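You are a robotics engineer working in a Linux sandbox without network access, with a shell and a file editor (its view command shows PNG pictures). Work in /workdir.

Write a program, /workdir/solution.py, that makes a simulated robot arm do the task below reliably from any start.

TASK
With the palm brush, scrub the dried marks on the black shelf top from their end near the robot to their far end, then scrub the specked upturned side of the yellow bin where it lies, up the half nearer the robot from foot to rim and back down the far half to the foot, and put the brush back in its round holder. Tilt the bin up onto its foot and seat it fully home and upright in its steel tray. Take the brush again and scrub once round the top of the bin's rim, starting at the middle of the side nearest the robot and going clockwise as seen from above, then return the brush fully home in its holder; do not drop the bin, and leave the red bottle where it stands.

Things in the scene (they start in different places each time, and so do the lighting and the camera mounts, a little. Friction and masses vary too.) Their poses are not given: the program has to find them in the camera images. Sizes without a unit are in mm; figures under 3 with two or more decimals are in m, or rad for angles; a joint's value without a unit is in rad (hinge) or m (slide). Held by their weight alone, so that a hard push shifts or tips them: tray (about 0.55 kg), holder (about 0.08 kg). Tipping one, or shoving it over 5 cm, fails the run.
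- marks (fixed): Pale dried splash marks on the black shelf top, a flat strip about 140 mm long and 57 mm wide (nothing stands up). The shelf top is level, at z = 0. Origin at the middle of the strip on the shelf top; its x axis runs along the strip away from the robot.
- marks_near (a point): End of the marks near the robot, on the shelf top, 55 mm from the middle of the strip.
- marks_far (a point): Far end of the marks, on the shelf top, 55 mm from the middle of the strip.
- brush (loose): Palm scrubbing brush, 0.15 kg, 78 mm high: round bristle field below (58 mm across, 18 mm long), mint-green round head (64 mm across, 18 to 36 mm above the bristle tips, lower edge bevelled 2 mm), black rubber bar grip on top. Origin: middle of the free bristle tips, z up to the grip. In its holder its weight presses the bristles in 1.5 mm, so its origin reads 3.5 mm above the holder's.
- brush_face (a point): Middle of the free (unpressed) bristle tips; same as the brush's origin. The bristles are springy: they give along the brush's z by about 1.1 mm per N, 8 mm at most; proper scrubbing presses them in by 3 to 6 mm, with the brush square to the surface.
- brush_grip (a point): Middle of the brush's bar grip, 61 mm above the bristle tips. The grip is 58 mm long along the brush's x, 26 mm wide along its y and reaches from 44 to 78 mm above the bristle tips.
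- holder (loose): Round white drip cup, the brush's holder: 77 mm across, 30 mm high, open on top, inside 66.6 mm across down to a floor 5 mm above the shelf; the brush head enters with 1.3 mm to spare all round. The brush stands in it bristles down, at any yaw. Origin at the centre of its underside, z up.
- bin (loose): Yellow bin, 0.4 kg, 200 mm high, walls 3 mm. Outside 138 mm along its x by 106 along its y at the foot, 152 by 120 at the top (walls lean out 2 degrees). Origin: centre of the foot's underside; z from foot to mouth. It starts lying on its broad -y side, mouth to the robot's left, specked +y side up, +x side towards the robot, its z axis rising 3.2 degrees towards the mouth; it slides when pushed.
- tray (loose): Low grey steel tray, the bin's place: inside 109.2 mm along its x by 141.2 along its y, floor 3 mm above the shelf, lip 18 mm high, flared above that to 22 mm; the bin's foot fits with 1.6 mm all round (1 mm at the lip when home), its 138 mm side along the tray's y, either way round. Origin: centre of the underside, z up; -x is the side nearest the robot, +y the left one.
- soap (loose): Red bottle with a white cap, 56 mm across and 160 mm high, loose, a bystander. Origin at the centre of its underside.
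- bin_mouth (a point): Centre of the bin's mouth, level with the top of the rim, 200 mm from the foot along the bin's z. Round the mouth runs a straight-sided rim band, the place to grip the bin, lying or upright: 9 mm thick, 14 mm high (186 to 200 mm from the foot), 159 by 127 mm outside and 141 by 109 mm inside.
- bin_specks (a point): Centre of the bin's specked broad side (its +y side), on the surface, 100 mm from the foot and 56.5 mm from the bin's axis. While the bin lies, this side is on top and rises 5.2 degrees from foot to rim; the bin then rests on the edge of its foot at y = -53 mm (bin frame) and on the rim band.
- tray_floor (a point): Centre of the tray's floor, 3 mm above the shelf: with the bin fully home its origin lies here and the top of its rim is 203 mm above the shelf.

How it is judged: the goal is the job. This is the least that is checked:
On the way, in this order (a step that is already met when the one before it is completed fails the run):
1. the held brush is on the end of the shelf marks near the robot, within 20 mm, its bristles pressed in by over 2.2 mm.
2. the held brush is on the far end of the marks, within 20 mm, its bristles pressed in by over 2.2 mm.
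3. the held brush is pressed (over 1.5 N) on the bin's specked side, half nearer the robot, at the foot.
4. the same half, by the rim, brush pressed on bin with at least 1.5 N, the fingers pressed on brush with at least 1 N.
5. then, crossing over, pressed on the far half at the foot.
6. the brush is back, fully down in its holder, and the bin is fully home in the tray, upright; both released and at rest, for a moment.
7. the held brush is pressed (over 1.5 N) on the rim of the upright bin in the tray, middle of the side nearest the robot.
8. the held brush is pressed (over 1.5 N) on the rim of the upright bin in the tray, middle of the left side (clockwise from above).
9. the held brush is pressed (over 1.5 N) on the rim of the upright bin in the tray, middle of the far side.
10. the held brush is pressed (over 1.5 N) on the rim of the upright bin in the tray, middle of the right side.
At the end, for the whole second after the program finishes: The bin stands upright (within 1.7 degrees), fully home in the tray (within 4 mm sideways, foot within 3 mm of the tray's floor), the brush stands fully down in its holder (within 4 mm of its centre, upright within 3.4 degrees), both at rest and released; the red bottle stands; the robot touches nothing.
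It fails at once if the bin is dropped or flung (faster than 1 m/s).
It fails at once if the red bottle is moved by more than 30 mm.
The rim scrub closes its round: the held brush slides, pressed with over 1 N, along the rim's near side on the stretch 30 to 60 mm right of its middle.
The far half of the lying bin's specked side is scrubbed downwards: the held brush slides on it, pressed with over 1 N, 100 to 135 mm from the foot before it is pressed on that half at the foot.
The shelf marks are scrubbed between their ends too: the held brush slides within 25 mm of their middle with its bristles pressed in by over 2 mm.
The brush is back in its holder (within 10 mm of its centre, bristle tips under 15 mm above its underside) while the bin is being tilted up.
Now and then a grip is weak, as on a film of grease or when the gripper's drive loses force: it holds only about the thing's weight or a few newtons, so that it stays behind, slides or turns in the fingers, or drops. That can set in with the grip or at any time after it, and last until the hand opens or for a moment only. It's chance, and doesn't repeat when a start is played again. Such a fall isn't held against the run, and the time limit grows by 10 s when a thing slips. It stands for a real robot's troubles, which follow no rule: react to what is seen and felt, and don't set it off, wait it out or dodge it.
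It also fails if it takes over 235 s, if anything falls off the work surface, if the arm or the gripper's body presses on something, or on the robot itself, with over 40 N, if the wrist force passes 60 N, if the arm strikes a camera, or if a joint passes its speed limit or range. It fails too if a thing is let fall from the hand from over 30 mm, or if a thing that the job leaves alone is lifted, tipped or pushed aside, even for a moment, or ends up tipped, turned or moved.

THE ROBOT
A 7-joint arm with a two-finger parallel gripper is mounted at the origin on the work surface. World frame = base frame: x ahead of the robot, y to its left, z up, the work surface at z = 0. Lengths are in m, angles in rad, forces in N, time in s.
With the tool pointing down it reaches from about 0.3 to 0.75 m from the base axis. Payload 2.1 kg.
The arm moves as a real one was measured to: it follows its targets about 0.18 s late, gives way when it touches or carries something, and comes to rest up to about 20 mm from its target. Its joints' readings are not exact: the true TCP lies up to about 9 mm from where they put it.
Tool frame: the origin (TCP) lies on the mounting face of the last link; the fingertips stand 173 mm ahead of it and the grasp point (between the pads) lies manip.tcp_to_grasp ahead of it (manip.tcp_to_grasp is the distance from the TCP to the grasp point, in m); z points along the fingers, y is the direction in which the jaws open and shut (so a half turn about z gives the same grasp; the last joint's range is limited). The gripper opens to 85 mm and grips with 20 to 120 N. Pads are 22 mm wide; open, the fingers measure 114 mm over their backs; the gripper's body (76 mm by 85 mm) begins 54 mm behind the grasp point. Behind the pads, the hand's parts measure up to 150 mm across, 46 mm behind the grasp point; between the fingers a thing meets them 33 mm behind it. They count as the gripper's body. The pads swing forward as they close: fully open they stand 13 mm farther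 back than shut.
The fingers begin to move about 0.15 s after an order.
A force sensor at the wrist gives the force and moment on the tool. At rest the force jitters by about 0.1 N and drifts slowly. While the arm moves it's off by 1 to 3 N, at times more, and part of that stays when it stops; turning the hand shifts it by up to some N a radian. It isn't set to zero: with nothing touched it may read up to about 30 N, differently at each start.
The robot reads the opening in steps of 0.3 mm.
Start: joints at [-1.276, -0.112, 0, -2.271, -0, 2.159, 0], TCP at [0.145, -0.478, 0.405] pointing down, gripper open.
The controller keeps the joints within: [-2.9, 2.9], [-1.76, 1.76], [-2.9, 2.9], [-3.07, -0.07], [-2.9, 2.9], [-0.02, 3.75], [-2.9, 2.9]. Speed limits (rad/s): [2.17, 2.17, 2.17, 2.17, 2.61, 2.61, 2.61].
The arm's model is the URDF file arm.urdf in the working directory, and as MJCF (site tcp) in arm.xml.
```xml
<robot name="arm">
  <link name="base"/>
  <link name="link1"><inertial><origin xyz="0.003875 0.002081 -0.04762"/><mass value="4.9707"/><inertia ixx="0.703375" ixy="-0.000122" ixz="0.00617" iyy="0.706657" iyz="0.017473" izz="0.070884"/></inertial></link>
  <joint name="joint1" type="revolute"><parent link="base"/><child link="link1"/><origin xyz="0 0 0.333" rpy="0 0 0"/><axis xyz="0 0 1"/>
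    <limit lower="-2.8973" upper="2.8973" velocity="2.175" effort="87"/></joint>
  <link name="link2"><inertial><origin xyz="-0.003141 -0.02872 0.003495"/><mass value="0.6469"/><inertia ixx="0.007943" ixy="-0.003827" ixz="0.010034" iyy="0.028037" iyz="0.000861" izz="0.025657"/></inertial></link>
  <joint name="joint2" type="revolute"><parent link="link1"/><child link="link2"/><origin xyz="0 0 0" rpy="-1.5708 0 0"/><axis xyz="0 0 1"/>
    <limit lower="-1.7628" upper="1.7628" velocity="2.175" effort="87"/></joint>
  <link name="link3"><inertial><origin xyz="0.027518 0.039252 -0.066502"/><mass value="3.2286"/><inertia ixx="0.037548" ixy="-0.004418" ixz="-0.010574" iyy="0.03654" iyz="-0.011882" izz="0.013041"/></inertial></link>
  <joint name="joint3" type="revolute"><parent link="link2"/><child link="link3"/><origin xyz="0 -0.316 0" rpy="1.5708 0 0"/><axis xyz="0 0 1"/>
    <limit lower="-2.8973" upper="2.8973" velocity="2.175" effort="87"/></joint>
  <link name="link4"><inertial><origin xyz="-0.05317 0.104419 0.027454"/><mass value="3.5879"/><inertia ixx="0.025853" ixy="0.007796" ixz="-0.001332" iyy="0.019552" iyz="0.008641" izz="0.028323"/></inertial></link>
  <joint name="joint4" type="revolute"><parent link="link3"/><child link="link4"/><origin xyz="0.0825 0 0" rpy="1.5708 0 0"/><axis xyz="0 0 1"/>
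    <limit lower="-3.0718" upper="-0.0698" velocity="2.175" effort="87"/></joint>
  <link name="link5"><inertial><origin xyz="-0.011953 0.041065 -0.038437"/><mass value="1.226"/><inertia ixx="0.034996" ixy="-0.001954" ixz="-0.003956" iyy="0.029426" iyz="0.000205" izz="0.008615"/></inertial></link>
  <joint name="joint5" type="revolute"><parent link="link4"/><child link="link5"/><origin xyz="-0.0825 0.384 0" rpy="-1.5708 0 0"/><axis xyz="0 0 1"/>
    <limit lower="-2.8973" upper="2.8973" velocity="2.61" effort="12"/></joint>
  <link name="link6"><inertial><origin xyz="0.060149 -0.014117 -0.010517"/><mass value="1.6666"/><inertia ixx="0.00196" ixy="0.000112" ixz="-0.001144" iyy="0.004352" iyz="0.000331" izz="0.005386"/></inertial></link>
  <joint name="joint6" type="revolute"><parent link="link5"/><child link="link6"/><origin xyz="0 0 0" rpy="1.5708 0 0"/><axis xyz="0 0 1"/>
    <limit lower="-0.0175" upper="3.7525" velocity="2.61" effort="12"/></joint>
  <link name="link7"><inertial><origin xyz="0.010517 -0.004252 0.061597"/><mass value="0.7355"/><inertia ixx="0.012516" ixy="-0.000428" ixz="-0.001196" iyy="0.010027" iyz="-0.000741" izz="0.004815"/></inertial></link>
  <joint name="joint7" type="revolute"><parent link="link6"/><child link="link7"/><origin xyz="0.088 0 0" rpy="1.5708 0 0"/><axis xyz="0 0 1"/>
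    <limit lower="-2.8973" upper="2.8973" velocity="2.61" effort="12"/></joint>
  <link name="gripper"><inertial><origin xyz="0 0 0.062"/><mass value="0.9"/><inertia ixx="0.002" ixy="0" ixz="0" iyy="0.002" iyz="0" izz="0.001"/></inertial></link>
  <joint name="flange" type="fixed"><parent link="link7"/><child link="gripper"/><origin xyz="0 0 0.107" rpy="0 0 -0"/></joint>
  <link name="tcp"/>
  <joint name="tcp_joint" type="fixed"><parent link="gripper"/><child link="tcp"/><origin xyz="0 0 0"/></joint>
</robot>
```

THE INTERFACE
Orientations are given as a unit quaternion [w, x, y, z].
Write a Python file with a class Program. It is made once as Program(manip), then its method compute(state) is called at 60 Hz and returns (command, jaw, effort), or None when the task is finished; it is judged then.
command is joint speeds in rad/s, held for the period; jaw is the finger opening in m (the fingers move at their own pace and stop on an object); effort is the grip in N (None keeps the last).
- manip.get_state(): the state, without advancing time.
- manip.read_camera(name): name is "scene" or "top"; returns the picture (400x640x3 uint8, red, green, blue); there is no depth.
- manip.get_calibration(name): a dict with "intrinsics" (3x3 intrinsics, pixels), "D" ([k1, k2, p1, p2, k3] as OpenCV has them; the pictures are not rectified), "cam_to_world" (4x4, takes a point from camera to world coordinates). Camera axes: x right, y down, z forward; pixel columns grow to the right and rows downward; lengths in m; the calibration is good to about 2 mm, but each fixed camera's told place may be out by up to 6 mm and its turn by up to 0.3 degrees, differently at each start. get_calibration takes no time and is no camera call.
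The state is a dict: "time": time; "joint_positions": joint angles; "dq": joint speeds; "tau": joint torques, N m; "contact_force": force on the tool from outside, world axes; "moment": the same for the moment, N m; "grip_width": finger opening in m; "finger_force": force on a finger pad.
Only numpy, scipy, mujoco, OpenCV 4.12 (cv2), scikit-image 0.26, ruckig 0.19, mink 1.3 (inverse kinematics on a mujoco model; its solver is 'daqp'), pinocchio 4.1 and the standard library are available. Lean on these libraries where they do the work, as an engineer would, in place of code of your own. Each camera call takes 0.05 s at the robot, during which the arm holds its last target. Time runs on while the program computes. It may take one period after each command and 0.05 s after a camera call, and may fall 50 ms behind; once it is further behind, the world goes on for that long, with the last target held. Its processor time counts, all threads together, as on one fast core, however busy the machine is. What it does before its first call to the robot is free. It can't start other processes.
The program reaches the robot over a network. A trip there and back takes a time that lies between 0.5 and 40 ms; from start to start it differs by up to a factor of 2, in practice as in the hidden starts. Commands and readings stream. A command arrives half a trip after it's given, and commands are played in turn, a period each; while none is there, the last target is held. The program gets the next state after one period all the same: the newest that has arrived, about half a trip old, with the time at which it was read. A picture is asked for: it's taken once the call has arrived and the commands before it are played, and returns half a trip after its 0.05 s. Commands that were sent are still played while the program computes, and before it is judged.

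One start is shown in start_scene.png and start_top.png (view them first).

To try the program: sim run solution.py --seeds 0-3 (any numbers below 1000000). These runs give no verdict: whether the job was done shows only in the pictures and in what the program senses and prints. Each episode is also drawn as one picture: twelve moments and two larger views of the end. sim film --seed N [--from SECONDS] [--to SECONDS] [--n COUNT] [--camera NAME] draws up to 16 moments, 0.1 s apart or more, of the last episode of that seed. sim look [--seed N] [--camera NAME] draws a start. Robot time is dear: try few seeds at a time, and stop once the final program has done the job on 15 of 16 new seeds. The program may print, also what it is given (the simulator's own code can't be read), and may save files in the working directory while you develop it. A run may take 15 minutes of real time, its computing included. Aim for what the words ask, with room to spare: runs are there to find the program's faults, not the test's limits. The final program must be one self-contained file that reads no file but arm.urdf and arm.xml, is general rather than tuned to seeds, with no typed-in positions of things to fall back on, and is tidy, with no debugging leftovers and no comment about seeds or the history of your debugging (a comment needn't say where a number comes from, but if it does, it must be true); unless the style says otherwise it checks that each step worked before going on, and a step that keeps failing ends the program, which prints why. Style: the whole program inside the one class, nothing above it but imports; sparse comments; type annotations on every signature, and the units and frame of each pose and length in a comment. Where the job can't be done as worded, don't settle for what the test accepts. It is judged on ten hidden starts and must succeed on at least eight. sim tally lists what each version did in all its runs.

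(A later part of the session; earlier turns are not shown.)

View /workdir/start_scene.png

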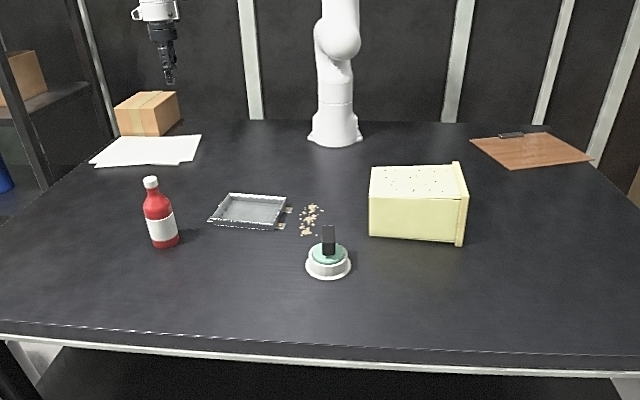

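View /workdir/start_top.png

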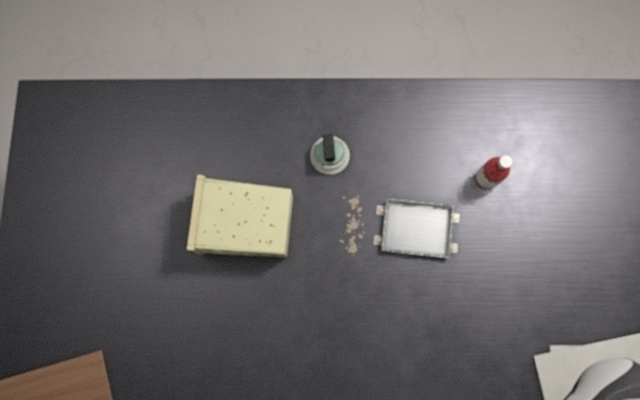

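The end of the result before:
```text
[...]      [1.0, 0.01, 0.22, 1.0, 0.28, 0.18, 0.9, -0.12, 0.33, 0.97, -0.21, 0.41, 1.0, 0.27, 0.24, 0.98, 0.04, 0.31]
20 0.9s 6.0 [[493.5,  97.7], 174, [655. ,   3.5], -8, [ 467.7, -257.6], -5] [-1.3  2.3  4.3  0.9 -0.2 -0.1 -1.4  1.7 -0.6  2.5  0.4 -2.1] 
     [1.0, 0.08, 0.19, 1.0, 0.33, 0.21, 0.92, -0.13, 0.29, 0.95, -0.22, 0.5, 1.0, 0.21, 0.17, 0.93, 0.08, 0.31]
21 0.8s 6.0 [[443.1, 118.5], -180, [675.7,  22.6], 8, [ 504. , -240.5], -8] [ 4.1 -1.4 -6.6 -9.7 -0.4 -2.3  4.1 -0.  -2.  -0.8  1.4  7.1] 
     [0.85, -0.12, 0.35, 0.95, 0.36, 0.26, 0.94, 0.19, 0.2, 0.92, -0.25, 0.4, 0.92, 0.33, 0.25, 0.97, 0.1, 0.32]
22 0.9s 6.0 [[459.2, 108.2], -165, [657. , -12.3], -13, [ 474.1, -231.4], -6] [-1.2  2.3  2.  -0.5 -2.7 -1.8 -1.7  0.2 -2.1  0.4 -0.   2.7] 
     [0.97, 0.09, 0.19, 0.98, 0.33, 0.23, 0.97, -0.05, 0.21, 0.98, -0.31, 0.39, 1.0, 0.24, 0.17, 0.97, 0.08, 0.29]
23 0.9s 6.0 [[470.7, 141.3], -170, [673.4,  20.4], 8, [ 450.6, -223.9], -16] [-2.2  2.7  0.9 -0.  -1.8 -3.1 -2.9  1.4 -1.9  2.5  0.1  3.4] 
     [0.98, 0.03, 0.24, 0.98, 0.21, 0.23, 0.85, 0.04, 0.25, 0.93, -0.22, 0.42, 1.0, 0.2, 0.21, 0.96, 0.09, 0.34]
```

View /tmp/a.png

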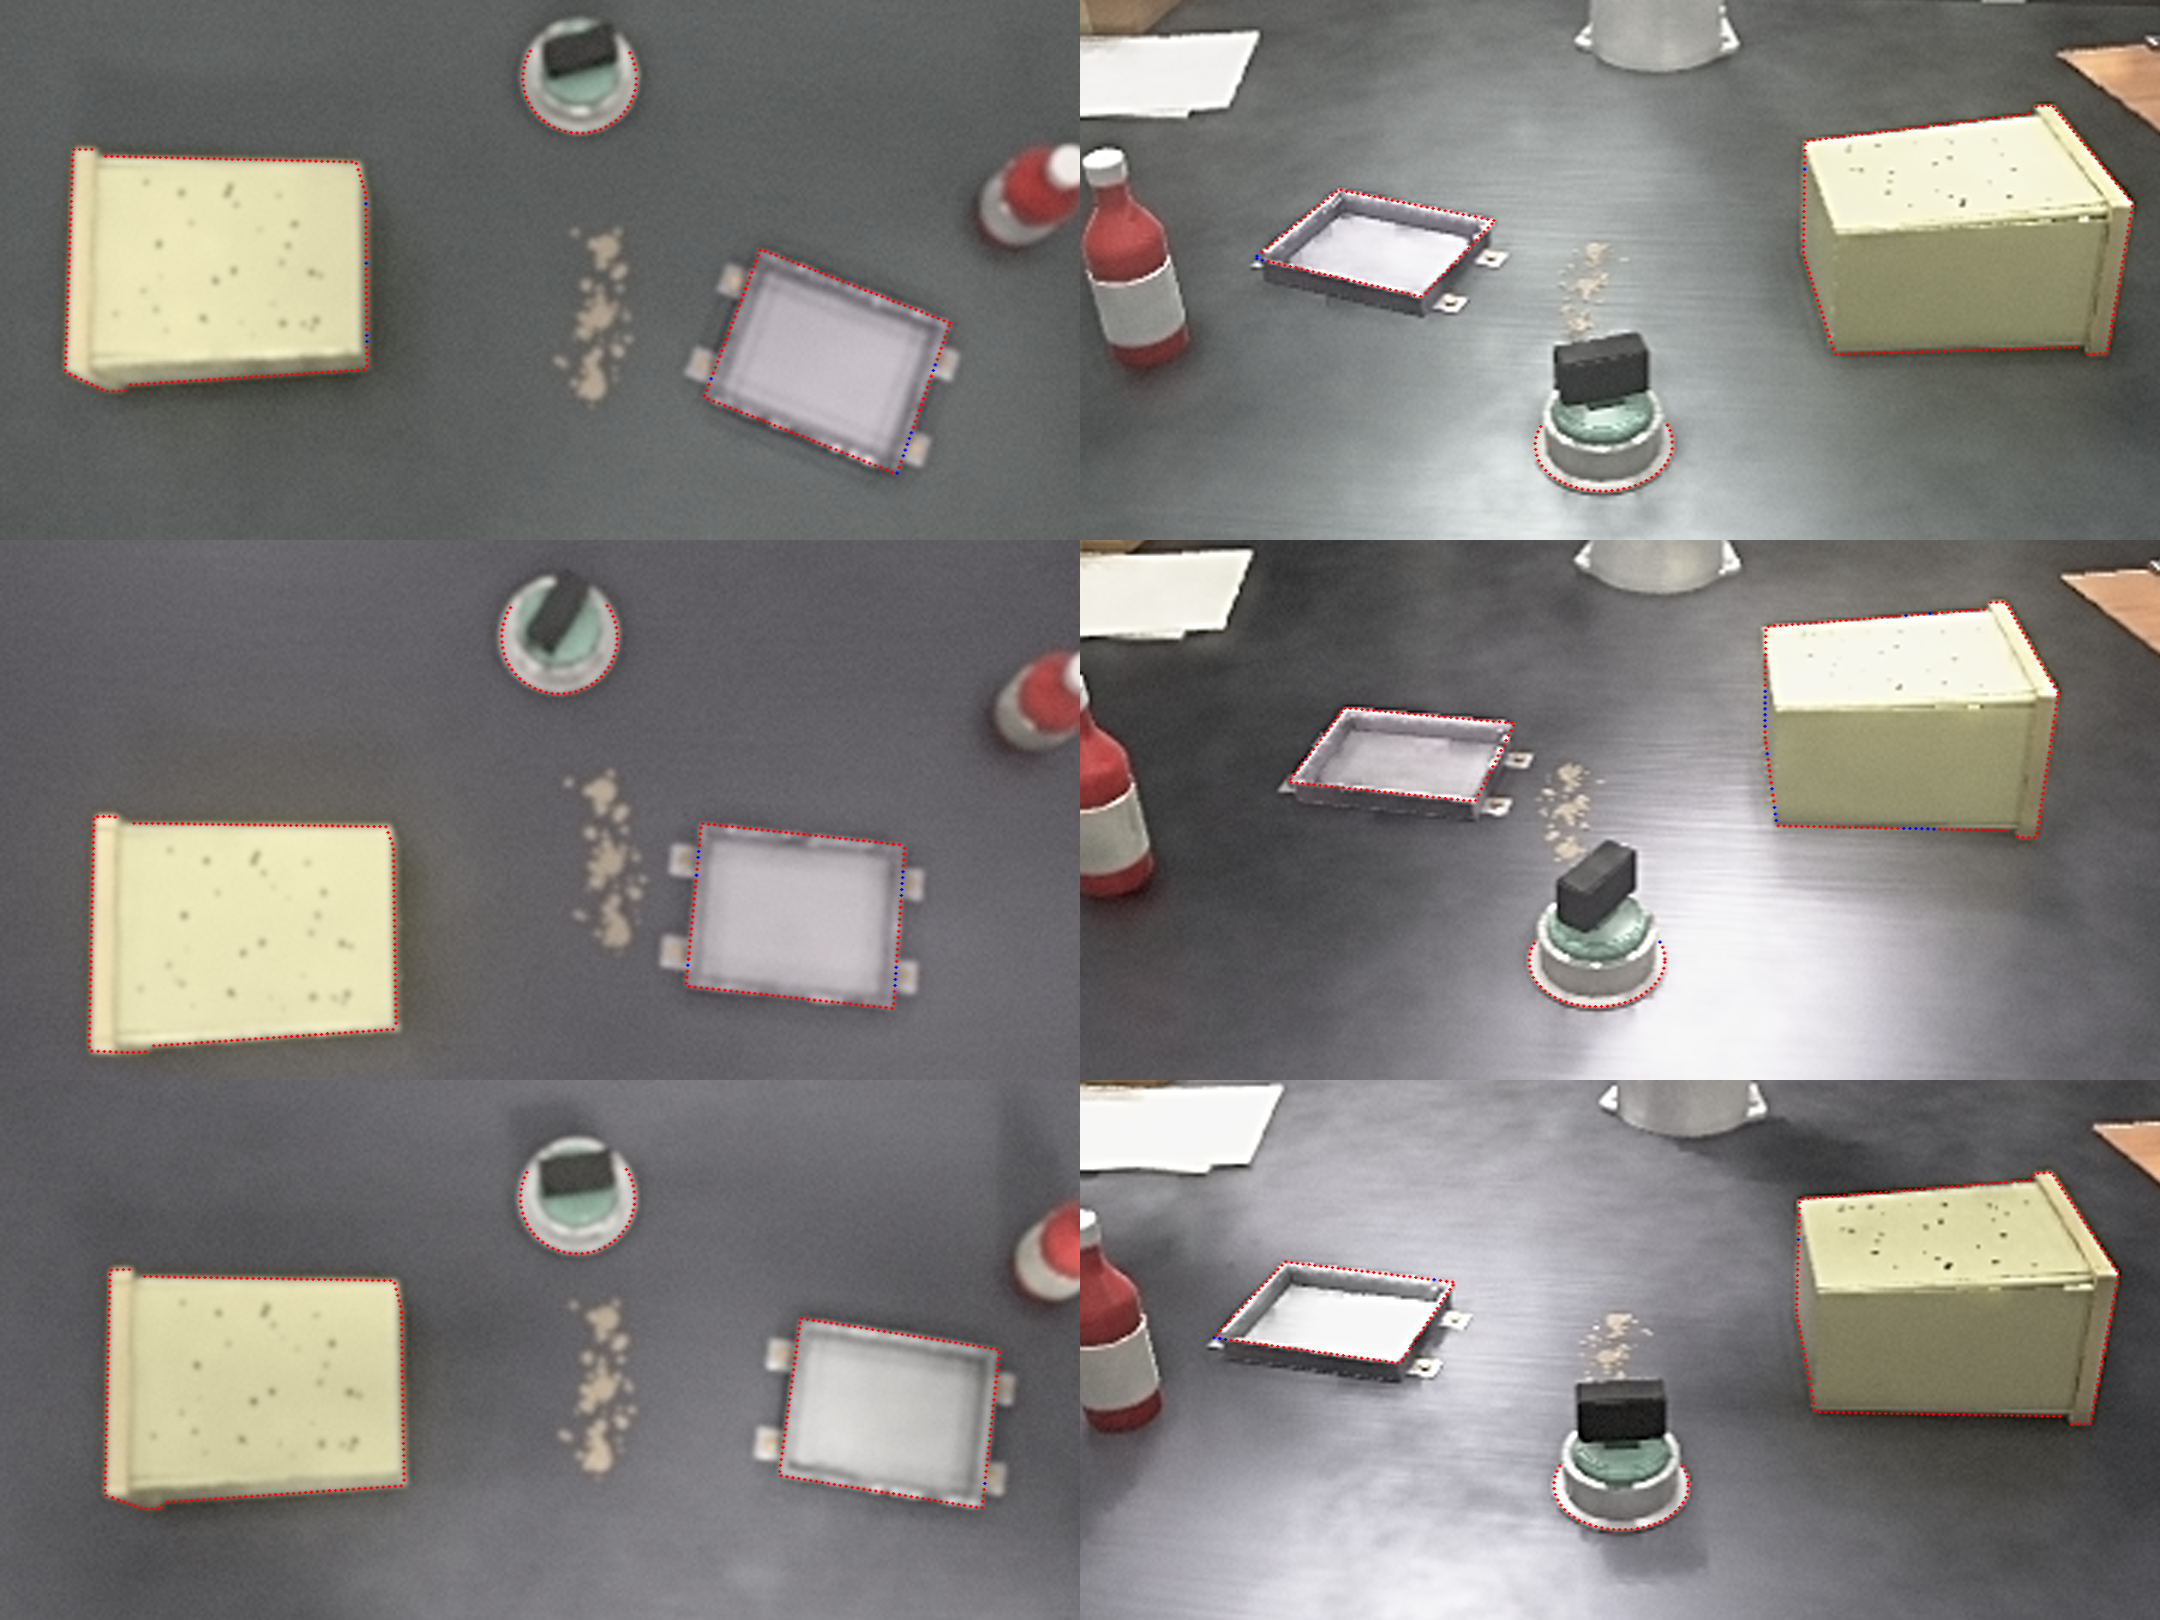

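```bash
cd /workdir/dev; cat > t2.py <<'E'
from t1 import *
import collections
acc=collections.defaultdict(list);X=[]
im=np.full((1000,1600,3),255,np.uint8)
for i in range(24):
    m=M(i);p=Per(m);x,Q,sc=p.survey();X.append(x[9:])
    for ci,c in enumerate(('top','scene')):
        for k,T in enumerate(p.Ts):
            e=p.E[c,k];d=e[:,5]-(p.project(c,p.apply(T,e[:,:3]))*e[:,3:5]).sum(1)
            for P,n,dd,w in zip(e[:,:3],e[:,3:5],d,e[:,6]):
                if w>0:
                    key=(c,k,int(np.round(np.arctan2(n[1],n[0])/(np.pi/2))%4),)+((int(P[2]>.185),int(np.sign(P[1])) if abs(P[1])>.0525 else 0) if k==0 else ())
                    acc[key].append(dd)
for k in sorted(acc):
    if len(acc[k])>60: print(k,len(acc[k]),'%.2f %.2f'%(np.median(acc[k]),np.std(acc[k])))
print(np.mean(X,0)*1e3,np.std(X,0)*1e3)
E
OMP_NUM_THREADS=1 python3 t2.py; python3 - <<'E'
from util import *
r=[]
for i in (0,3,13):
    d=load(i);im=np.mean(d['top'],0);m=(im[...,1]-im[...,2]>25)&(im[...,1]>im[...,0]-10);y,x=np.argwhere(m).mean(0).astype(int)
    a=cv2.resize(im[y-50:y+50,x-62:x+62,::-1].astype(np.uint8),None,fx=5,fy=5,interpolation=cv2.INTER_NEAREST)
    im=np.mean(d['scene'],0);m=(im[...,1]-im[...,2]>25)&(im[...,1]>im[...,0]-10);y,x=np.argwhere(m).mean(0).astype(int);y-=8
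    r.append(np.vstack([a,cv2.resize(im[y-50:y+50,x-62:x+62,::-1].astype(np.uint8),None,fx=5,fy=5,interpolation=cv2.INTER_NEAREST)]))
cv2.imwrite('/tmp/a.png',np.hstack(r))
E
```

View /tmp/a.png

```text
('scene', 0, 0, 1, 0) 438 0.12 0.25
('scene', 0, 0, 1, 1) 420 0.06 0.21
('scene', 0, 1, 0, -1) 954 -0.67 0.30
('scene', 0, 1, 1, -1) 73 0.22 0.41
('scene', 0, 2, 0, -1) 336 0.21 0.54
('scene', 0, 2, 0, 0) 403 0.23 0.57
('scene', 0, 3, 0, 1) 886 -0.56 0.29
('scene', 0, 3, 1, 1) 159 0.07 0.23
('scene', 1, 0) 201 0.36 0.25
('scene', 1, 1) 497 0.12 0.18
('scene', 1, 2) 205 0.50 0.28
('scene', 2, 0) 290 0.02 0.49
('scene', 2, 1) 802 0.18 0.40
('scene', 2, 2) 194 -0.06 0.36
('scene', 2, 3) 876 0.10 0.24
('top', 0, 0, 0, -1) 691 -0.24 0.77
('top', 0, 0, 0, 0) 110 0.42 0.65
('top', 0, 1, 0, -1) 938 0.00 0.48
('top', 0, 1, 1, 0) 108 -0.20 0.65
('top', 0, 2, 1, 1) 915 -0.06 0.20
('top', 0, 3, 0, 1) 1027 -0.01 0.20
('top', 0, 3, 1, 1) 99 0.22 0.31
('top', 1, 0) 305 0.45 0.24
('top', 1, 1) 370 0.18 0.19
('top', 1, 2) 289 0.61 0.24
('top', 2, 0) 551 0.08 0.31
('top', 2, 1) 826 0.04 0.26
('top', 2, 2) 571 0.05 0.31
('top', 2, 3) 806 0.05 0.25
[-0.   1.5 -2.1 -0.8 -0.  -2.2 -0.2 -0.4 -2.6  1.   0.6  3. ] [1.7 2.3 4.5 2.9 2.1 1.5 1.9 2.4 2.4 1.9 1.6 2.6]
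```

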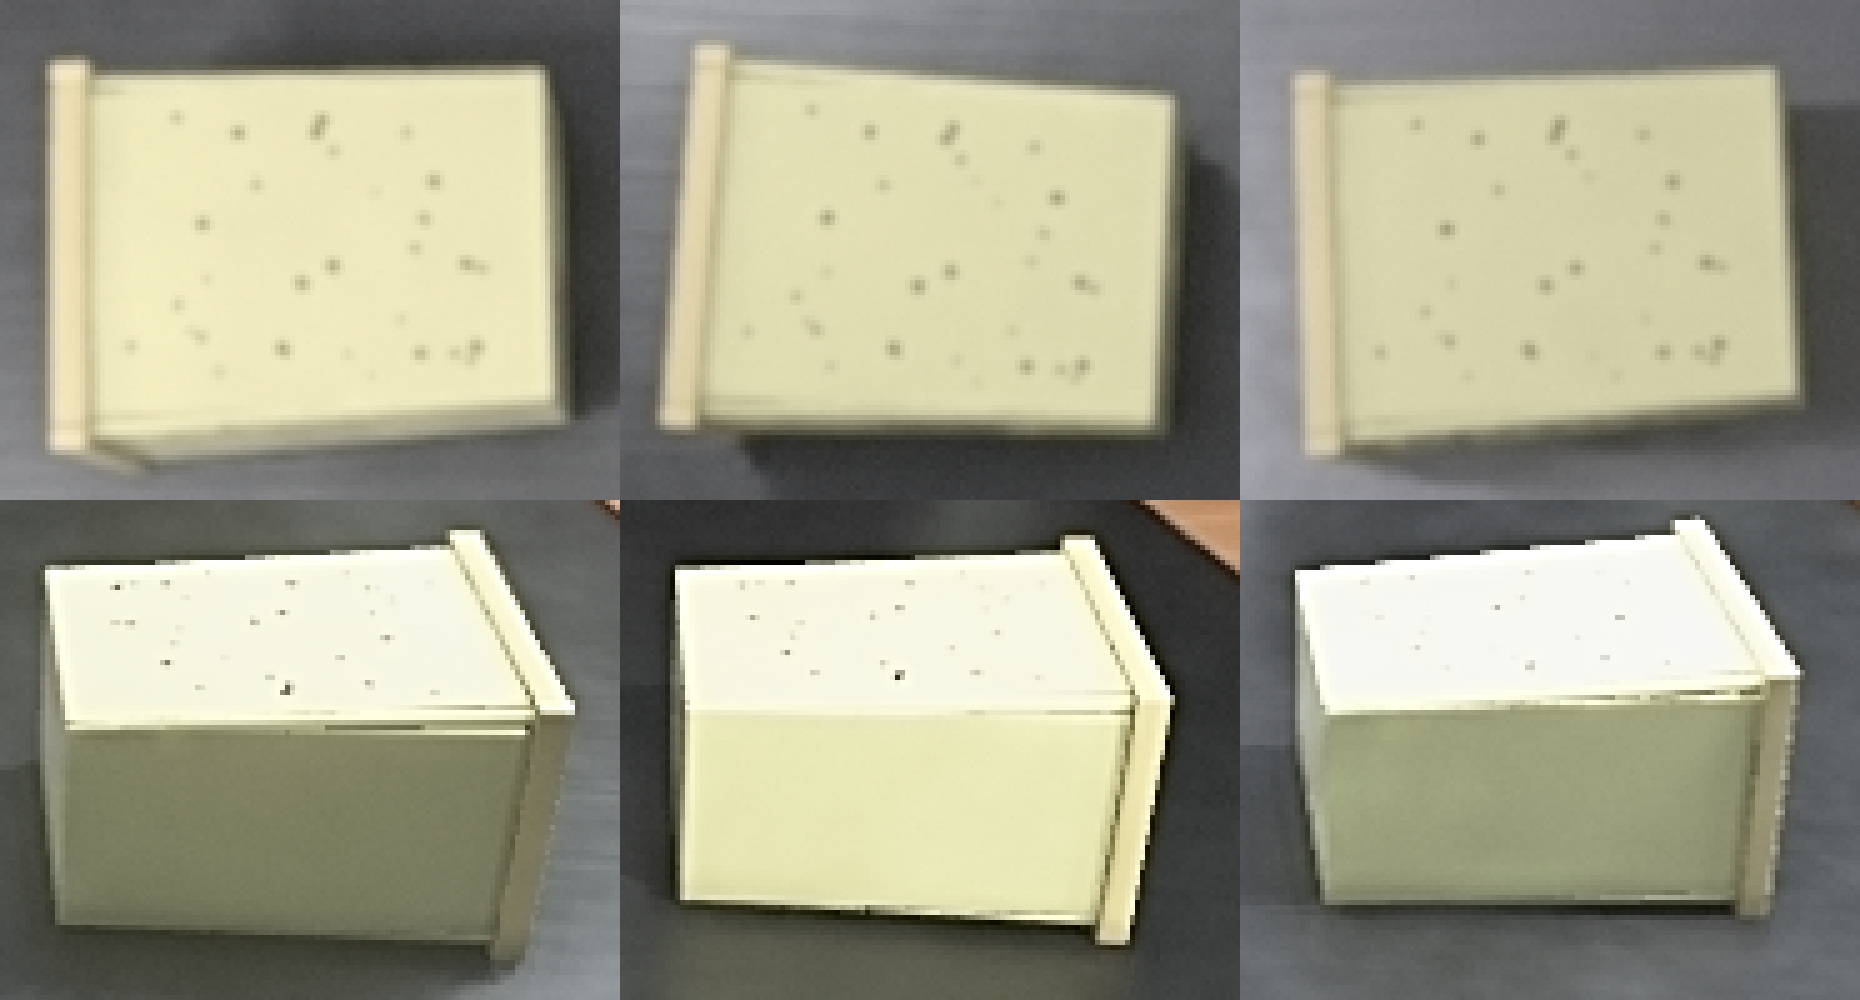

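```bash
cd /workdir/dev; python3 - <<'E'
s=open('per.py').read()
s=s.replace("np.vstack([box(.138,.106,0),box(.151,.119,.186)])","np.vstack([box(.138,.106,0),box(.151,.119-CH,.186),box(.151-CH,.119,.186)])").replace("disc(.0455","disc(.0465").replace("class Per","import os;CH=float(os.environ.get('CH',.008))\nclass Per")
s=s.replace("            i=3+(g*np.exp","""            if parts is self.BIN:
                gl=-2*gaussian_filter1d(np.log(np.maximum(prof,0)+20),1.2,axis=1,order=1)
                peak=(gl[:,3:-3]>=gl[:,2:-4])&(gl[:,3:-3]>gl[:,4:-2])&(gl[:,3:-3]>.35*gl.max(1,keepdims=True))
                i=3+(peak*np.arange(1,len(s)-5)).argmax(1);r=np.arange(len(P))
                i=i+np.argmax([g[r,i-1],g[r,i],g[r,i+1]],0)-1
            else: i=3+(g*np.exp""")
open('per.py','w').write(s)
E
export OMP_NUM_THREADS=1; for c in 0.006 0.009 0.013; do CH=$c python3 t2.py > /tmp/o$c & done; wait; paste /tmp/o0.006 /tmp/o0.009 /tmp/o0.013
```

```text
('scene', 0, 0, 1, 0) 438 0.15 0.22	('scene', 0, 0, 1, 0) 438 0.12 0.22	('scene', 0, 0, 1, 0) 438 0.08 0.22
('scene', 0, 0, 1, 1) 423 0.07 0.19	('scene', 0, 0, 1, 1) 420 0.05 0.18	('scene', 0, 0, 1, 1) 422 -0.01 0.18
('scene', 0, 1, 0, -1) 963 -0.40 0.41	('scene', 0, 1, 0, -1) 960 -0.26 0.48	('scene', 0, 1, 0, -1) 960 -0.09 0.60
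('scene', 0, 1, 1, -1) 72 0.11 0.40	('scene', 0, 1, 1, -1) 73 0.02 0.37	('scene', 0, 1, 1, -1) 72 -0.03 0.38
('scene', 0, 2, 0, -1) 318 0.12 0.49	('scene', 0, 2, 0, -1) 322 0.06 0.50	('scene', 0, 2, 0, -1) 320 0.01 0.46
('scene', 0, 2, 0, 0) 416 0.23 0.43	('scene', 0, 2, 0, 0) 414 0.20 0.45	('scene', 0, 2, 0, 0) 415 0.13 0.42
('scene', 0, 3, 0, 1) 889 -0.29 0.21	('scene', 0, 3, 0, 1) 885 -0.15 0.22	('scene', 0, 3, 0, 1) 891 -0.03 0.27
('scene', 0, 3, 1, 1) 155 0.08 0.21	('scene', 0, 3, 1, 1) 160 0.05 0.21	('scene', 0, 3, 1, 1) 158 0.02 0.21
('scene', 1, 0) 208 -0.06 0.28	('scene', 1, 0) 209 -0.06 0.28	('scene', 1, 0) 211 -0.05 0.28
('scene', 1, 1) 513 -0.11 0.15	('scene', 1, 1) 512 -0.13 0.15	('scene', 1, 1) 511 -0.16 0.16
('scene', 1, 2) 220 0.01 0.22	('scene', 1, 2) 221 -0.03 0.22	('scene', 1, 2) 220 -0.06 0.22
('scene', 2, 0) 276 0.00 0.49	('scene', 2, 0) 274 -0.01 0.47	('scene', 2, 0) 271 -0.02 0.47
('scene', 2, 1) 819 0.27 0.42	('scene', 2, 1) 821 0.25 0.41	('scene', 2, 1) 821 0.24 0.41
('scene', 2, 2) 194 -0.02 0.33	('scene', 2, 2) 194 -0.04 0.33	('scene', 2, 2) 194 -0.06 0.33
('scene', 2, 3) 877 0.06 0.23	('scene', 2, 3) 877 0.04 0.23	('scene', 2, 3) 878 0.02 0.22
('top', 0, 0, 0, -1) 706 0.01 0.63	('top', 0, 0, 0, -1) 702 -0.01 0.61	('top', 0, 0, 0, -1) 700 -0.05 0.61
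('top', 0, 0, 0, 0) 108 0.28 0.62	('top', 0, 0, 0, 0) 106 0.19 0.64	('top', 0, 0, 0, 0) 105 0.10 0.63
('top', 0, 1, 0, -1) 949 0.08 0.45	('top', 0, 1, 0, -1) 950 0.09 0.45	('top', 0, 1, 0, -1) 952 0.13 0.48
('top', 0, 1, 1, -1) 61 -0.03 0.54	('top', 0, 1, 1, -1) 62 -0.04 0.56	('top', 0, 1, 1, -1) 63 -0.07 0.57
('top', 0, 1, 1, 0) 111 -0.17 0.61	('top', 0, 1, 1, 0) 111 -0.16 0.62	('top', 0, 1, 1, 0) 110 -0.12 0.61
('top', 0, 2, 1, 1) 921 -0.02 0.17	('top', 0, 2, 1, 1) 921 -0.02 0.17	('top', 0, 2, 1, 1) 921 -0.03 0.16
('top', 0, 3, 0, 1) 1025 0.01 0.16	('top', 0, 3, 0, 1) 1024 0.03 0.15	('top', 0, 3, 0, 1) 1024 0.06 0.15
('top', 0, 3, 1, 1) 93 0.09 0.27	('top', 0, 3, 1, 1) 93 0.04 0.27	('top', 0, 3, 1, 1) 95 -0.06 0.26
('top', 1, 0) 343 0.09 0.19	('top', 1, 0) 352 0.10 0.20	('top', 1, 0) 351 0.11 0.21
('top', 1, 1) 370 -0.08 0.16	('top', 1, 1) 366 -0.11 0.16	('top', 1, 1) 366 -0.14 0.16
('top', 1, 2) 328 0.16 0.18	('top', 1, 2) 329 0.14 0.19	('top', 1, 2) 331 0.12 0.19
('top', 2, 0) 555 0.02 0.31	('top', 2, 0) 554 0.00 0.31	('top', 2, 0) 554 -0.01 0.31
('top', 2, 1) 829 0.04 0.25	('top', 2, 1) 830 0.03 0.25	('top', 2, 1) 830 0.01 0.25
('top', 2, 2) 567 0.03 0.29	('top', 2, 2) 567 0.01 0.29	('top', 2, 2) 571 -0.02 0.29
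('top', 2, 3) 810 -0.03 0.25	('top', 2, 3) 809 -0.04 0.24	('top', 2, 3) 810 -0.06 0.24
[ 0.   1.4 -0.1 -1.5  0.5 -1.4 -0.1  1.1 -1.2  2.9 -0.2  2.7] [1.7 2.2 3.6 2.8 2.  1.4 1.9 2.2 2.  1.8 1.8 2.7]	[-0.1  1.2  0.6 -1.3  0.8 -1.2 -0.1  1.  -0.9  2.5 -0.5  2.7] [1.7 2.2 3.5 2.9 2.  1.3 1.9 2.2 2.  1.8 1.8 2.7]	[-0.1  1.   1.6 -1.1  1.1 -1.1 -0.1  0.8 -0.6  2.  -0.9  2.8] [1.8 2.3 3.5 3.  2.  1.3 2.  2.1 2.  1.8 1.7 2.7]
```

```bash
cd /workdir/dev; cat > t3.py <<'E'
from t1 import *
np.set_printoptions(precision=1,linewidth=220)
for i in range(0,24,2):
    m=M(i);p=Per(m);x,Q,sc=p.survey()
    e=p.E['scene',0];d=e[:,5]-(p.project('scene',p.apply(p.Ts[0],e[:,:3]))*e[:,3:5]).sum(1)
    for sg in (1,-1):
        k=(e[:,4]*sg>.8)&(e[:,2]<.185);o=np.argsort(e[k,2]);print(i,sg,np.array([a.mean() for a in np.array_split(d[k][o],10)]),end='  ')
    print()
E
OMP_NUM_THREADS=1 CH=.013 python3 t3.py; python3 - <<'E'
from util import *
r=[]
for i in (2,7,12,17):
    d=load(i)
    im=np.mean(d['scene'],0);m=(im[...,1]-im[...,2]>25)&(im[...,1]>im[...,0]-10);y,x=np.argwhere(m).mean(0).astype(int);y-=3
    r.append(cv2.resize(im[y-50:y+50,x-62:x+62,::-1].astype(np.uint8),None,fx=7,fy=7,interpolation=cv2.INTER_CUBIC))
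cv2.imwrite('/tmp/a.png',np.vstack([np.hstack(r[:2]),np.hstack(r[2:])]))
E
```

View /tmp/a.png

```text
0 1 [-0.6 -0.5 -0.4 -0.3  0.2  0.1  0.2  0.7  0.6  0.7]  0 -1 [-0.1 -0.1 -0.4 -0.  -0.2  0.1  0.1  0.2  0.4  0.4]  
2 1 [-0.6 -0.6 -0.5 -0.3 -0.2  0.3  0.4  0.5  0.6  0.7]  2 -1 [-0.5 -0.2 -0.1 -0.  -0.2 -0.3  0.1  0.3  0.2  0.3]  
4 1 [-1.  -0.6 -0.6 -0.6 -0.5 -0.6  0.2  0.7  0.6  0.7]  4 -1 [-0.4 -0.4 -0.3 -0.2 -0.2 -0.   0.1  0.1  0.3  0.3]  
6 1 [-0.7 -1.6 -1.2 -0.8 -0.9 -1.  -0.   1.   1.   1.1]  6 -1 [-0.3 -0.2 -0.2 -0.2 -0.  -0.1  0.2  0.2  0.4  0.1]  
8 1 [-0.7 -0.6 -0.6 -0.6 -0.5  0.3  0.4  0.3  0.5  0.6]  8 -1 [-0.3 -0.3 -0.3 -0.3 -0.2 -0.1 -0.   0.1  0.1  0.1]  
10 1 [-0.5 -0.4 -0.3 -0.1 -0.2  0.   0.6  0.6  0.9  0.9]  10 -1 [-0.2 -0.2 -0.2 -0.1  0.   0.2  0.1  0.2  0.2  0.3]  
12 1 [-0.9 -0.9 -0.9 -0.9 -0.6 -0.2  0.2  0.5  0.6  0.8]  12 -1 [-0.3 -0.1 -0.3 -0.3 -0.6 -0.4 -0.2 -0.1  0.1  0.3]  
14 1 [-0.8 -0.8 -0.8 -0.6 -0.4 -0.1  0.   0.4  0.5  0.7]  14 -1 [ 0.   0.  -0.1 -0.2 -0.2 -0.   0.2  0.1  0.   0.1]  
16 1 [-0.6 -0.7 -0.6 -0.6  0.   0.1  0.2  0.4  0.5  0.5]  16 -1 [-0.2 -0.6 -0.1 -0.4 -0.2 -0.2  0.   0.   0.2  0.3]  
18 1 [-0.8 -1.3 -1.  -0.8 -1.  -0.4  0.5  0.7  0.5  0.7]  18 -1 [-0.3 -0.2 -0.2 -0.2 -0.2 -0.1 -0.   0.1  0.3  0.3]  
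20 1 [-0.7 -0.6 -0.5 -0.5  0.   0.2  0.2  0.5  0.6  0.7]  20 -1 [-0.6 -0.5 -0.5 -0.2 -0.1 -0.1 -0.1  0.   0.2  0.4]  
22 1 [-0.6 -0.5 -0.5 -0.3  0.   0.1  0.3  0.5  0.6  0.7]  22 -1 [-0.3 -0.3 -0.3 -0.2 -0.1 -0.   0.1  0.2  0.3  0.4]
```

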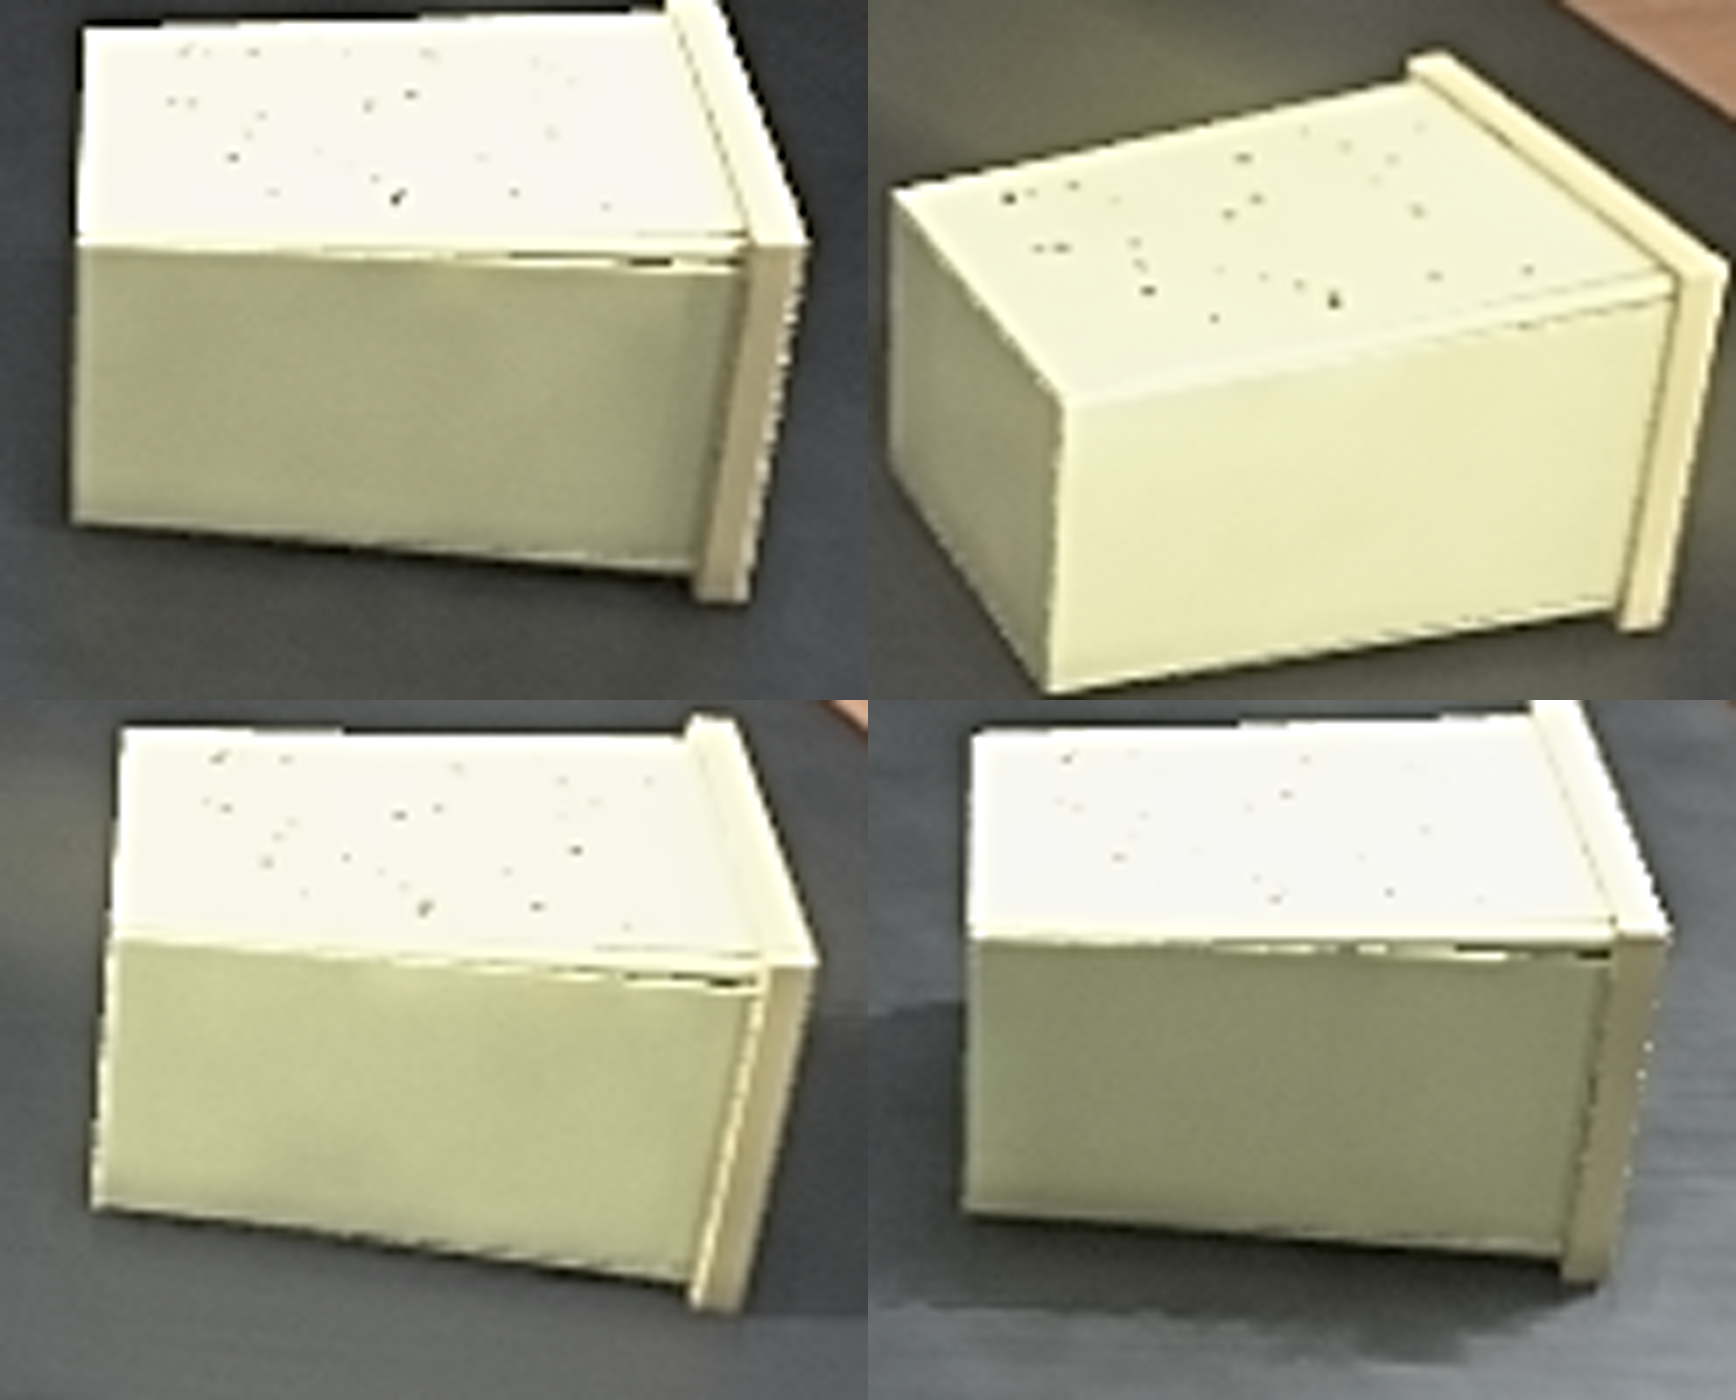

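```bash
cd /workdir/dev; sed -i "s/np.vstack(\[box(.138,.106,0),/np.vstack([box(.138-C0,.106,0),box(.138,.106-C0,0),/; s/import os;CH/import os;C0=float(os.environ.get('C0',0));CH/" per.py; export OMP_NUM_THREADS=1; C0=.004 CH=.007 python3 t2.py >/tmp/o1 & C0=.006 CH=.006 python3 t2.py > /tmp/o2 &  C0=.005 CH=.006 python3 t3.py > /tmp/o3; wait; paste /tmp/o1 /tmp/o2; cat /tmp/o3
```

```text
('scene', 0, 0, 1, 0) 438 0.10 0.22	('scene', 0, 0, 1, 0) 438 0.09 0.22
('scene', 0, 0, 1, 1) 422 0.03 0.19	('scene', 0, 0, 1, 1) 422 0.01 0.19
('scene', 0, 1, 0, -1) 959 -0.10 0.33	('scene', 0, 1, 0, -1) 966 -0.05 0.29
('scene', 0, 1, 1, -1) 72 0.05 0.37	('scene', 0, 1, 1, -1) 71 0.05 0.38
('scene', 0, 2, 0, -1) 320 0.03 0.48	('scene', 0, 2, 0, -1) 312 0.01 0.45
('scene', 0, 2, 0, 0) 413 0.16 0.43	('scene', 0, 2, 0, 0) 415 0.14 0.43
('scene', 0, 3, 0, 1) 888 -0.09 0.22	('scene', 0, 3, 0, 1) 890 -0.06 0.27
('scene', 0, 3, 1, 1) 158 0.04 0.21	('scene', 0, 3, 1, 1) 162 0.03 0.22
('scene', 1, 0) 209 -0.05 0.29	('scene', 1, 0) 206 -0.05 0.28
('scene', 1, 1) 510 -0.15 0.15	('scene', 1, 1) 513 -0.16 0.16
('scene', 1, 2) 220 -0.04 0.25	('scene', 1, 2) 220 -0.04 0.22
('scene', 2, 0) 274 -0.01 0.47	('scene', 2, 0) 272 -0.02 0.45
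('scene', 2, 1) 820 0.26 0.41	('scene', 2, 1) 821 0.24 0.41
('scene', 2, 2) 194 -0.05 0.33	('scene', 2, 2) 194 -0.06 0.33
('scene', 2, 3) 877 0.03 0.23	('scene', 2, 3) 877 0.02 0.22
('top', 0, 0, 0, -1) 683 -0.02 0.63	('top', 0, 0, 0, -1) 668 -0.04 0.60
('top', 0, 0, 0, 0) 115 0.16 0.60	('top', 0, 0, 0, 0) 132 0.16 0.62
('top', 0, 1, 0, -1) 654 0.11 0.43	('top', 0, 1, 0, -1) 571 0.11 0.44
('top', 0, 1, 0, 0) 298 0.14 0.53	('top', 0, 1, 0, 0) 380 0.17 0.54
('top', 0, 1, 1, -1) 61 -0.08 0.56	('top', 0, 1, 1, -1) 62 -0.09 0.59
('top', 0, 1, 1, 0) 111 -0.18 0.62	('top', 0, 1, 1, 0) 110 -0.17 0.62
('top', 0, 2, 1, 1) 921 -0.02 0.16	('top', 0, 2, 1, 1) 921 -0.02 0.16
('top', 0, 3, 0, 0) 320 0.18 0.17	('top', 0, 3, 0, 0) 411 0.19 0.18
('top', 0, 3, 0, 1) 707 -0.02 0.16	('top', 0, 3, 0, 1) 614 -0.04 0.16
('top', 0, 3, 1, 1) 93 0.02 0.26	('top', 0, 3, 1, 1) 94 0.03 0.25
('top', 1, 0) 353 0.09 0.20	('top', 1, 0) 350 0.10 0.21
('top', 1, 1) 364 -0.13 0.16	('top', 1, 1) 365 -0.13 0.16
('top', 1, 2) 330 0.12 0.18	('top', 1, 2) 332 0.12 0.19
('top', 2, 0) 554 0.00 0.31	('top', 2, 0) 555 -0.01 0.31
('top', 2, 1) 830 0.02 0.25	('top', 2, 1) 830 0.01 0.25
('top', 2, 2) 569 -0.01 0.29	('top', 2, 2) 571 -0.02 0.29
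('top', 2, 3) 809 -0.05 0.24	('top', 2, 3) 809 -0.06 0.24
[-0.1  1.2  1.1 -1.1  0.8 -1.2 -0.1  0.9 -0.8  2.3 -0.6  2.8] [1.8 2.2 3.5 2.9 2.  1.3 1.9 2.2 2.  1.8 1.7 2.7]	[-0.1  1.1  1.3 -1.1  0.9 -1.2 -0.1  0.8 -0.8  2.1 -0.6  2.8] [1.8 2.2 3.5 2.9 2.  1.3 1.9 2.1 2.  1.8 1.7 2.7]
0 1 [-0.  -0.1 -0.1 -0.2  0.1 -0.1 -0.1  0.2 -0.  -0.1]  0 -1 [ 0.4  0.2 -0.1  0.1 -0.2 -0.  -0.2 -0.  -0.1 -0.1]  
2 1 [ 0.  -0.2 -0.3 -0.2 -0.2  0.1  0.  -0.  -0.  -0.1]  2 -1 [-0.1  0.1  0.1  0.  -0.2 -0.3 -0.1 -0.  -0.3 -0.3]  
4 1 [-0.3 -0.1 -0.3 -0.4 -0.4 -0.7 -0.   0.3  0.1 -0. ]  4 -1 [ 0.1 -0.1 -0.1 -0.1 -0.2 -0.2 -0.2 -0.1 -0.2 -0.3]  
6 1 [-1.1 -1.1 -0.9 -0.7 -1.  -1.2 -0.4  0.5  0.4  0.3]  6 -1 [ 0.2  0.1 -0.  -0.2 -0.1 -0.2 -0.  -0.3 -0.  -0.4]  
8 1 [-0.1 -0.1 -0.4 -0.5 -0.6  0.   0.2 -0.  -0.1 -0.1]  8 -1 [ 0.1 -0.  -0.2 -0.2 -0.3 -0.3 -0.2 -0.4 -0.4 -0.4]  
10 1 [ 0.  -0.1 -0.1 -0.1 -0.3 -0.2  0.2  0.1  0.2  0.2]  10 -1 [ 0.3  0.1 -0.   0.  -0.1 -0.  -0.2 -0.2 -0.2 -0.2]  
12 1 [-0.3 -0.5 -0.6 -0.8 -0.6 -0.4 -0.1  0.   0.   0.1]  12 -1 [ 0.1  0.1 -0.1 -0.2 -0.6 -0.6 -0.5 -0.5 -0.4 -0.4]  
14 1 [-0.2 -0.4 -0.6 -0.5 -0.4 -0.2 -0.2  0.  -0.   0. ]  14 -1 [ 0.4  0.3  0.  -0.2 -0.3 -0.2 -0.1 -0.3 -0.5 -0.5]  
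16 1 [-0.  -0.3 -0.3 -0.4  0.  -0.  -0.1 -0.  -0.1 -0.2]  16 -1 [ 0.2 -0.2 -0.1 -0.2 -0.3 -0.3 -0.2 -0.3 -0.4 -0.3]  
18 1 [-0.2 -0.8 -0.7 -0.6 -1.  -0.5  0.2  0.3 -0.  -0. ]  18 -1 [ 0.2  0.1  0.1 -0.2 -0.2 -0.2 -0.3 -0.3 -0.2 -0.3]  
20 1 [-0.1 -0.2 -0.2 -0.3 -0.   0.  -0.1  0.   0.  -0.1]  20 -1 [-0.1 -0.1 -0.3 -0.1 -0.1 -0.3 -0.4 -0.4 -0.2 -0.2]  
22 1 [ 0.  -0.1 -0.2 -0.2 -0.  -0.1 -0.   0.  -0.  -0.1]  22 -1 [ 0.1 -0.  -0.1 -0.1 -0.2 -0.2 -0.2 -0.2 -0.2 -0.2]
```

```bash
cd /workdir/dev; export OMP_NUM_THREADS=1 C0=.004 CH=.007; TZ=.0202 python3 t4.py; python3 -c "
import mink,inspect,ruckig
print(inspect.signature(mink.solve_ik)); print(inspect.signature(mink.FrameTask.__init__)); print(inspect.signature(mink.ConfigurationLimit.__init__)); print([x for x in dir(mink) if x[0].isupper()])"
```

```text
[ 34.1  85.6 -35.7  85.2 -34.7 -85.7  35.2 -85.5  35.9  86.4 -33.8  86.1] [0.3 0.3 0.4 0.3 0.4 0.5 0.4 0.5 1.1 0.6 1.1 0.5]
(configuration: mink.configuration.Configuration, tasks: Sequence[mink.tasks.task.BaseTask], dt: float, solver: str, damping: float = 1e-12, safety_break: bool = False, limits: Optional[Sequence[mink.limits.limit.Limit]] = None, constraints: Optional[Sequence[mink.tasks.task.Task]] = None, **kwargs) -> numpy.ndarray
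(self, frame_name: 'str | int', frame_type: 'str', position_cost: 'npt.ArrayLike', orientation_cost: 'npt.ArrayLike', gain: 'float' = 1.0, lm_damping: 'float' = 0.0)
(self, model: mujoco._structs.MjModel, gain: float = 0.95, min_distance_from_limits: float = 0.0)
['AxisAlignTask', 'CollisionAvoidanceLimit', 'ComTask', 'Configuration', 'ConfigurationLimit', 'Constraint', 'DampingTask', 'DofFreezingTask', 'EqualityConstraintTask', 'FRAME_TO_ENUM', 'FRAME_TO_JAC_FUNC', 'FRAME_TO_POS_ATTR', 'FRAME_TO_XMAT_ATTR', 'FrameTask', 'FreeJointVelocityLimit', 'IntegrationTimestepNotSet', 'InvalidConstraint', 'InvalidDamping', 'InvalidFrame', 'InvalidGain', 'InvalidKeyframe', 'InvalidMocapBody', 'InvalidTarget', 'KineticEnergyRegularizationTask', 'Limit', 'LimitDefinitionError', 'LookAtTask', 'MatrixLieGroup', 'MinkError', 'NoSolutionFound', 'NotWithinConfigurationLimits', 'Objective', 'PostureTask', 'RelativeFrameTask', 'SE3', 'SO3', 'SUPPORTED_FRAMES', 'TargetNotSet', 'Task', 'TaskDefinitionError', 'UnsupportedFrame', 'VelocityLimit']
```

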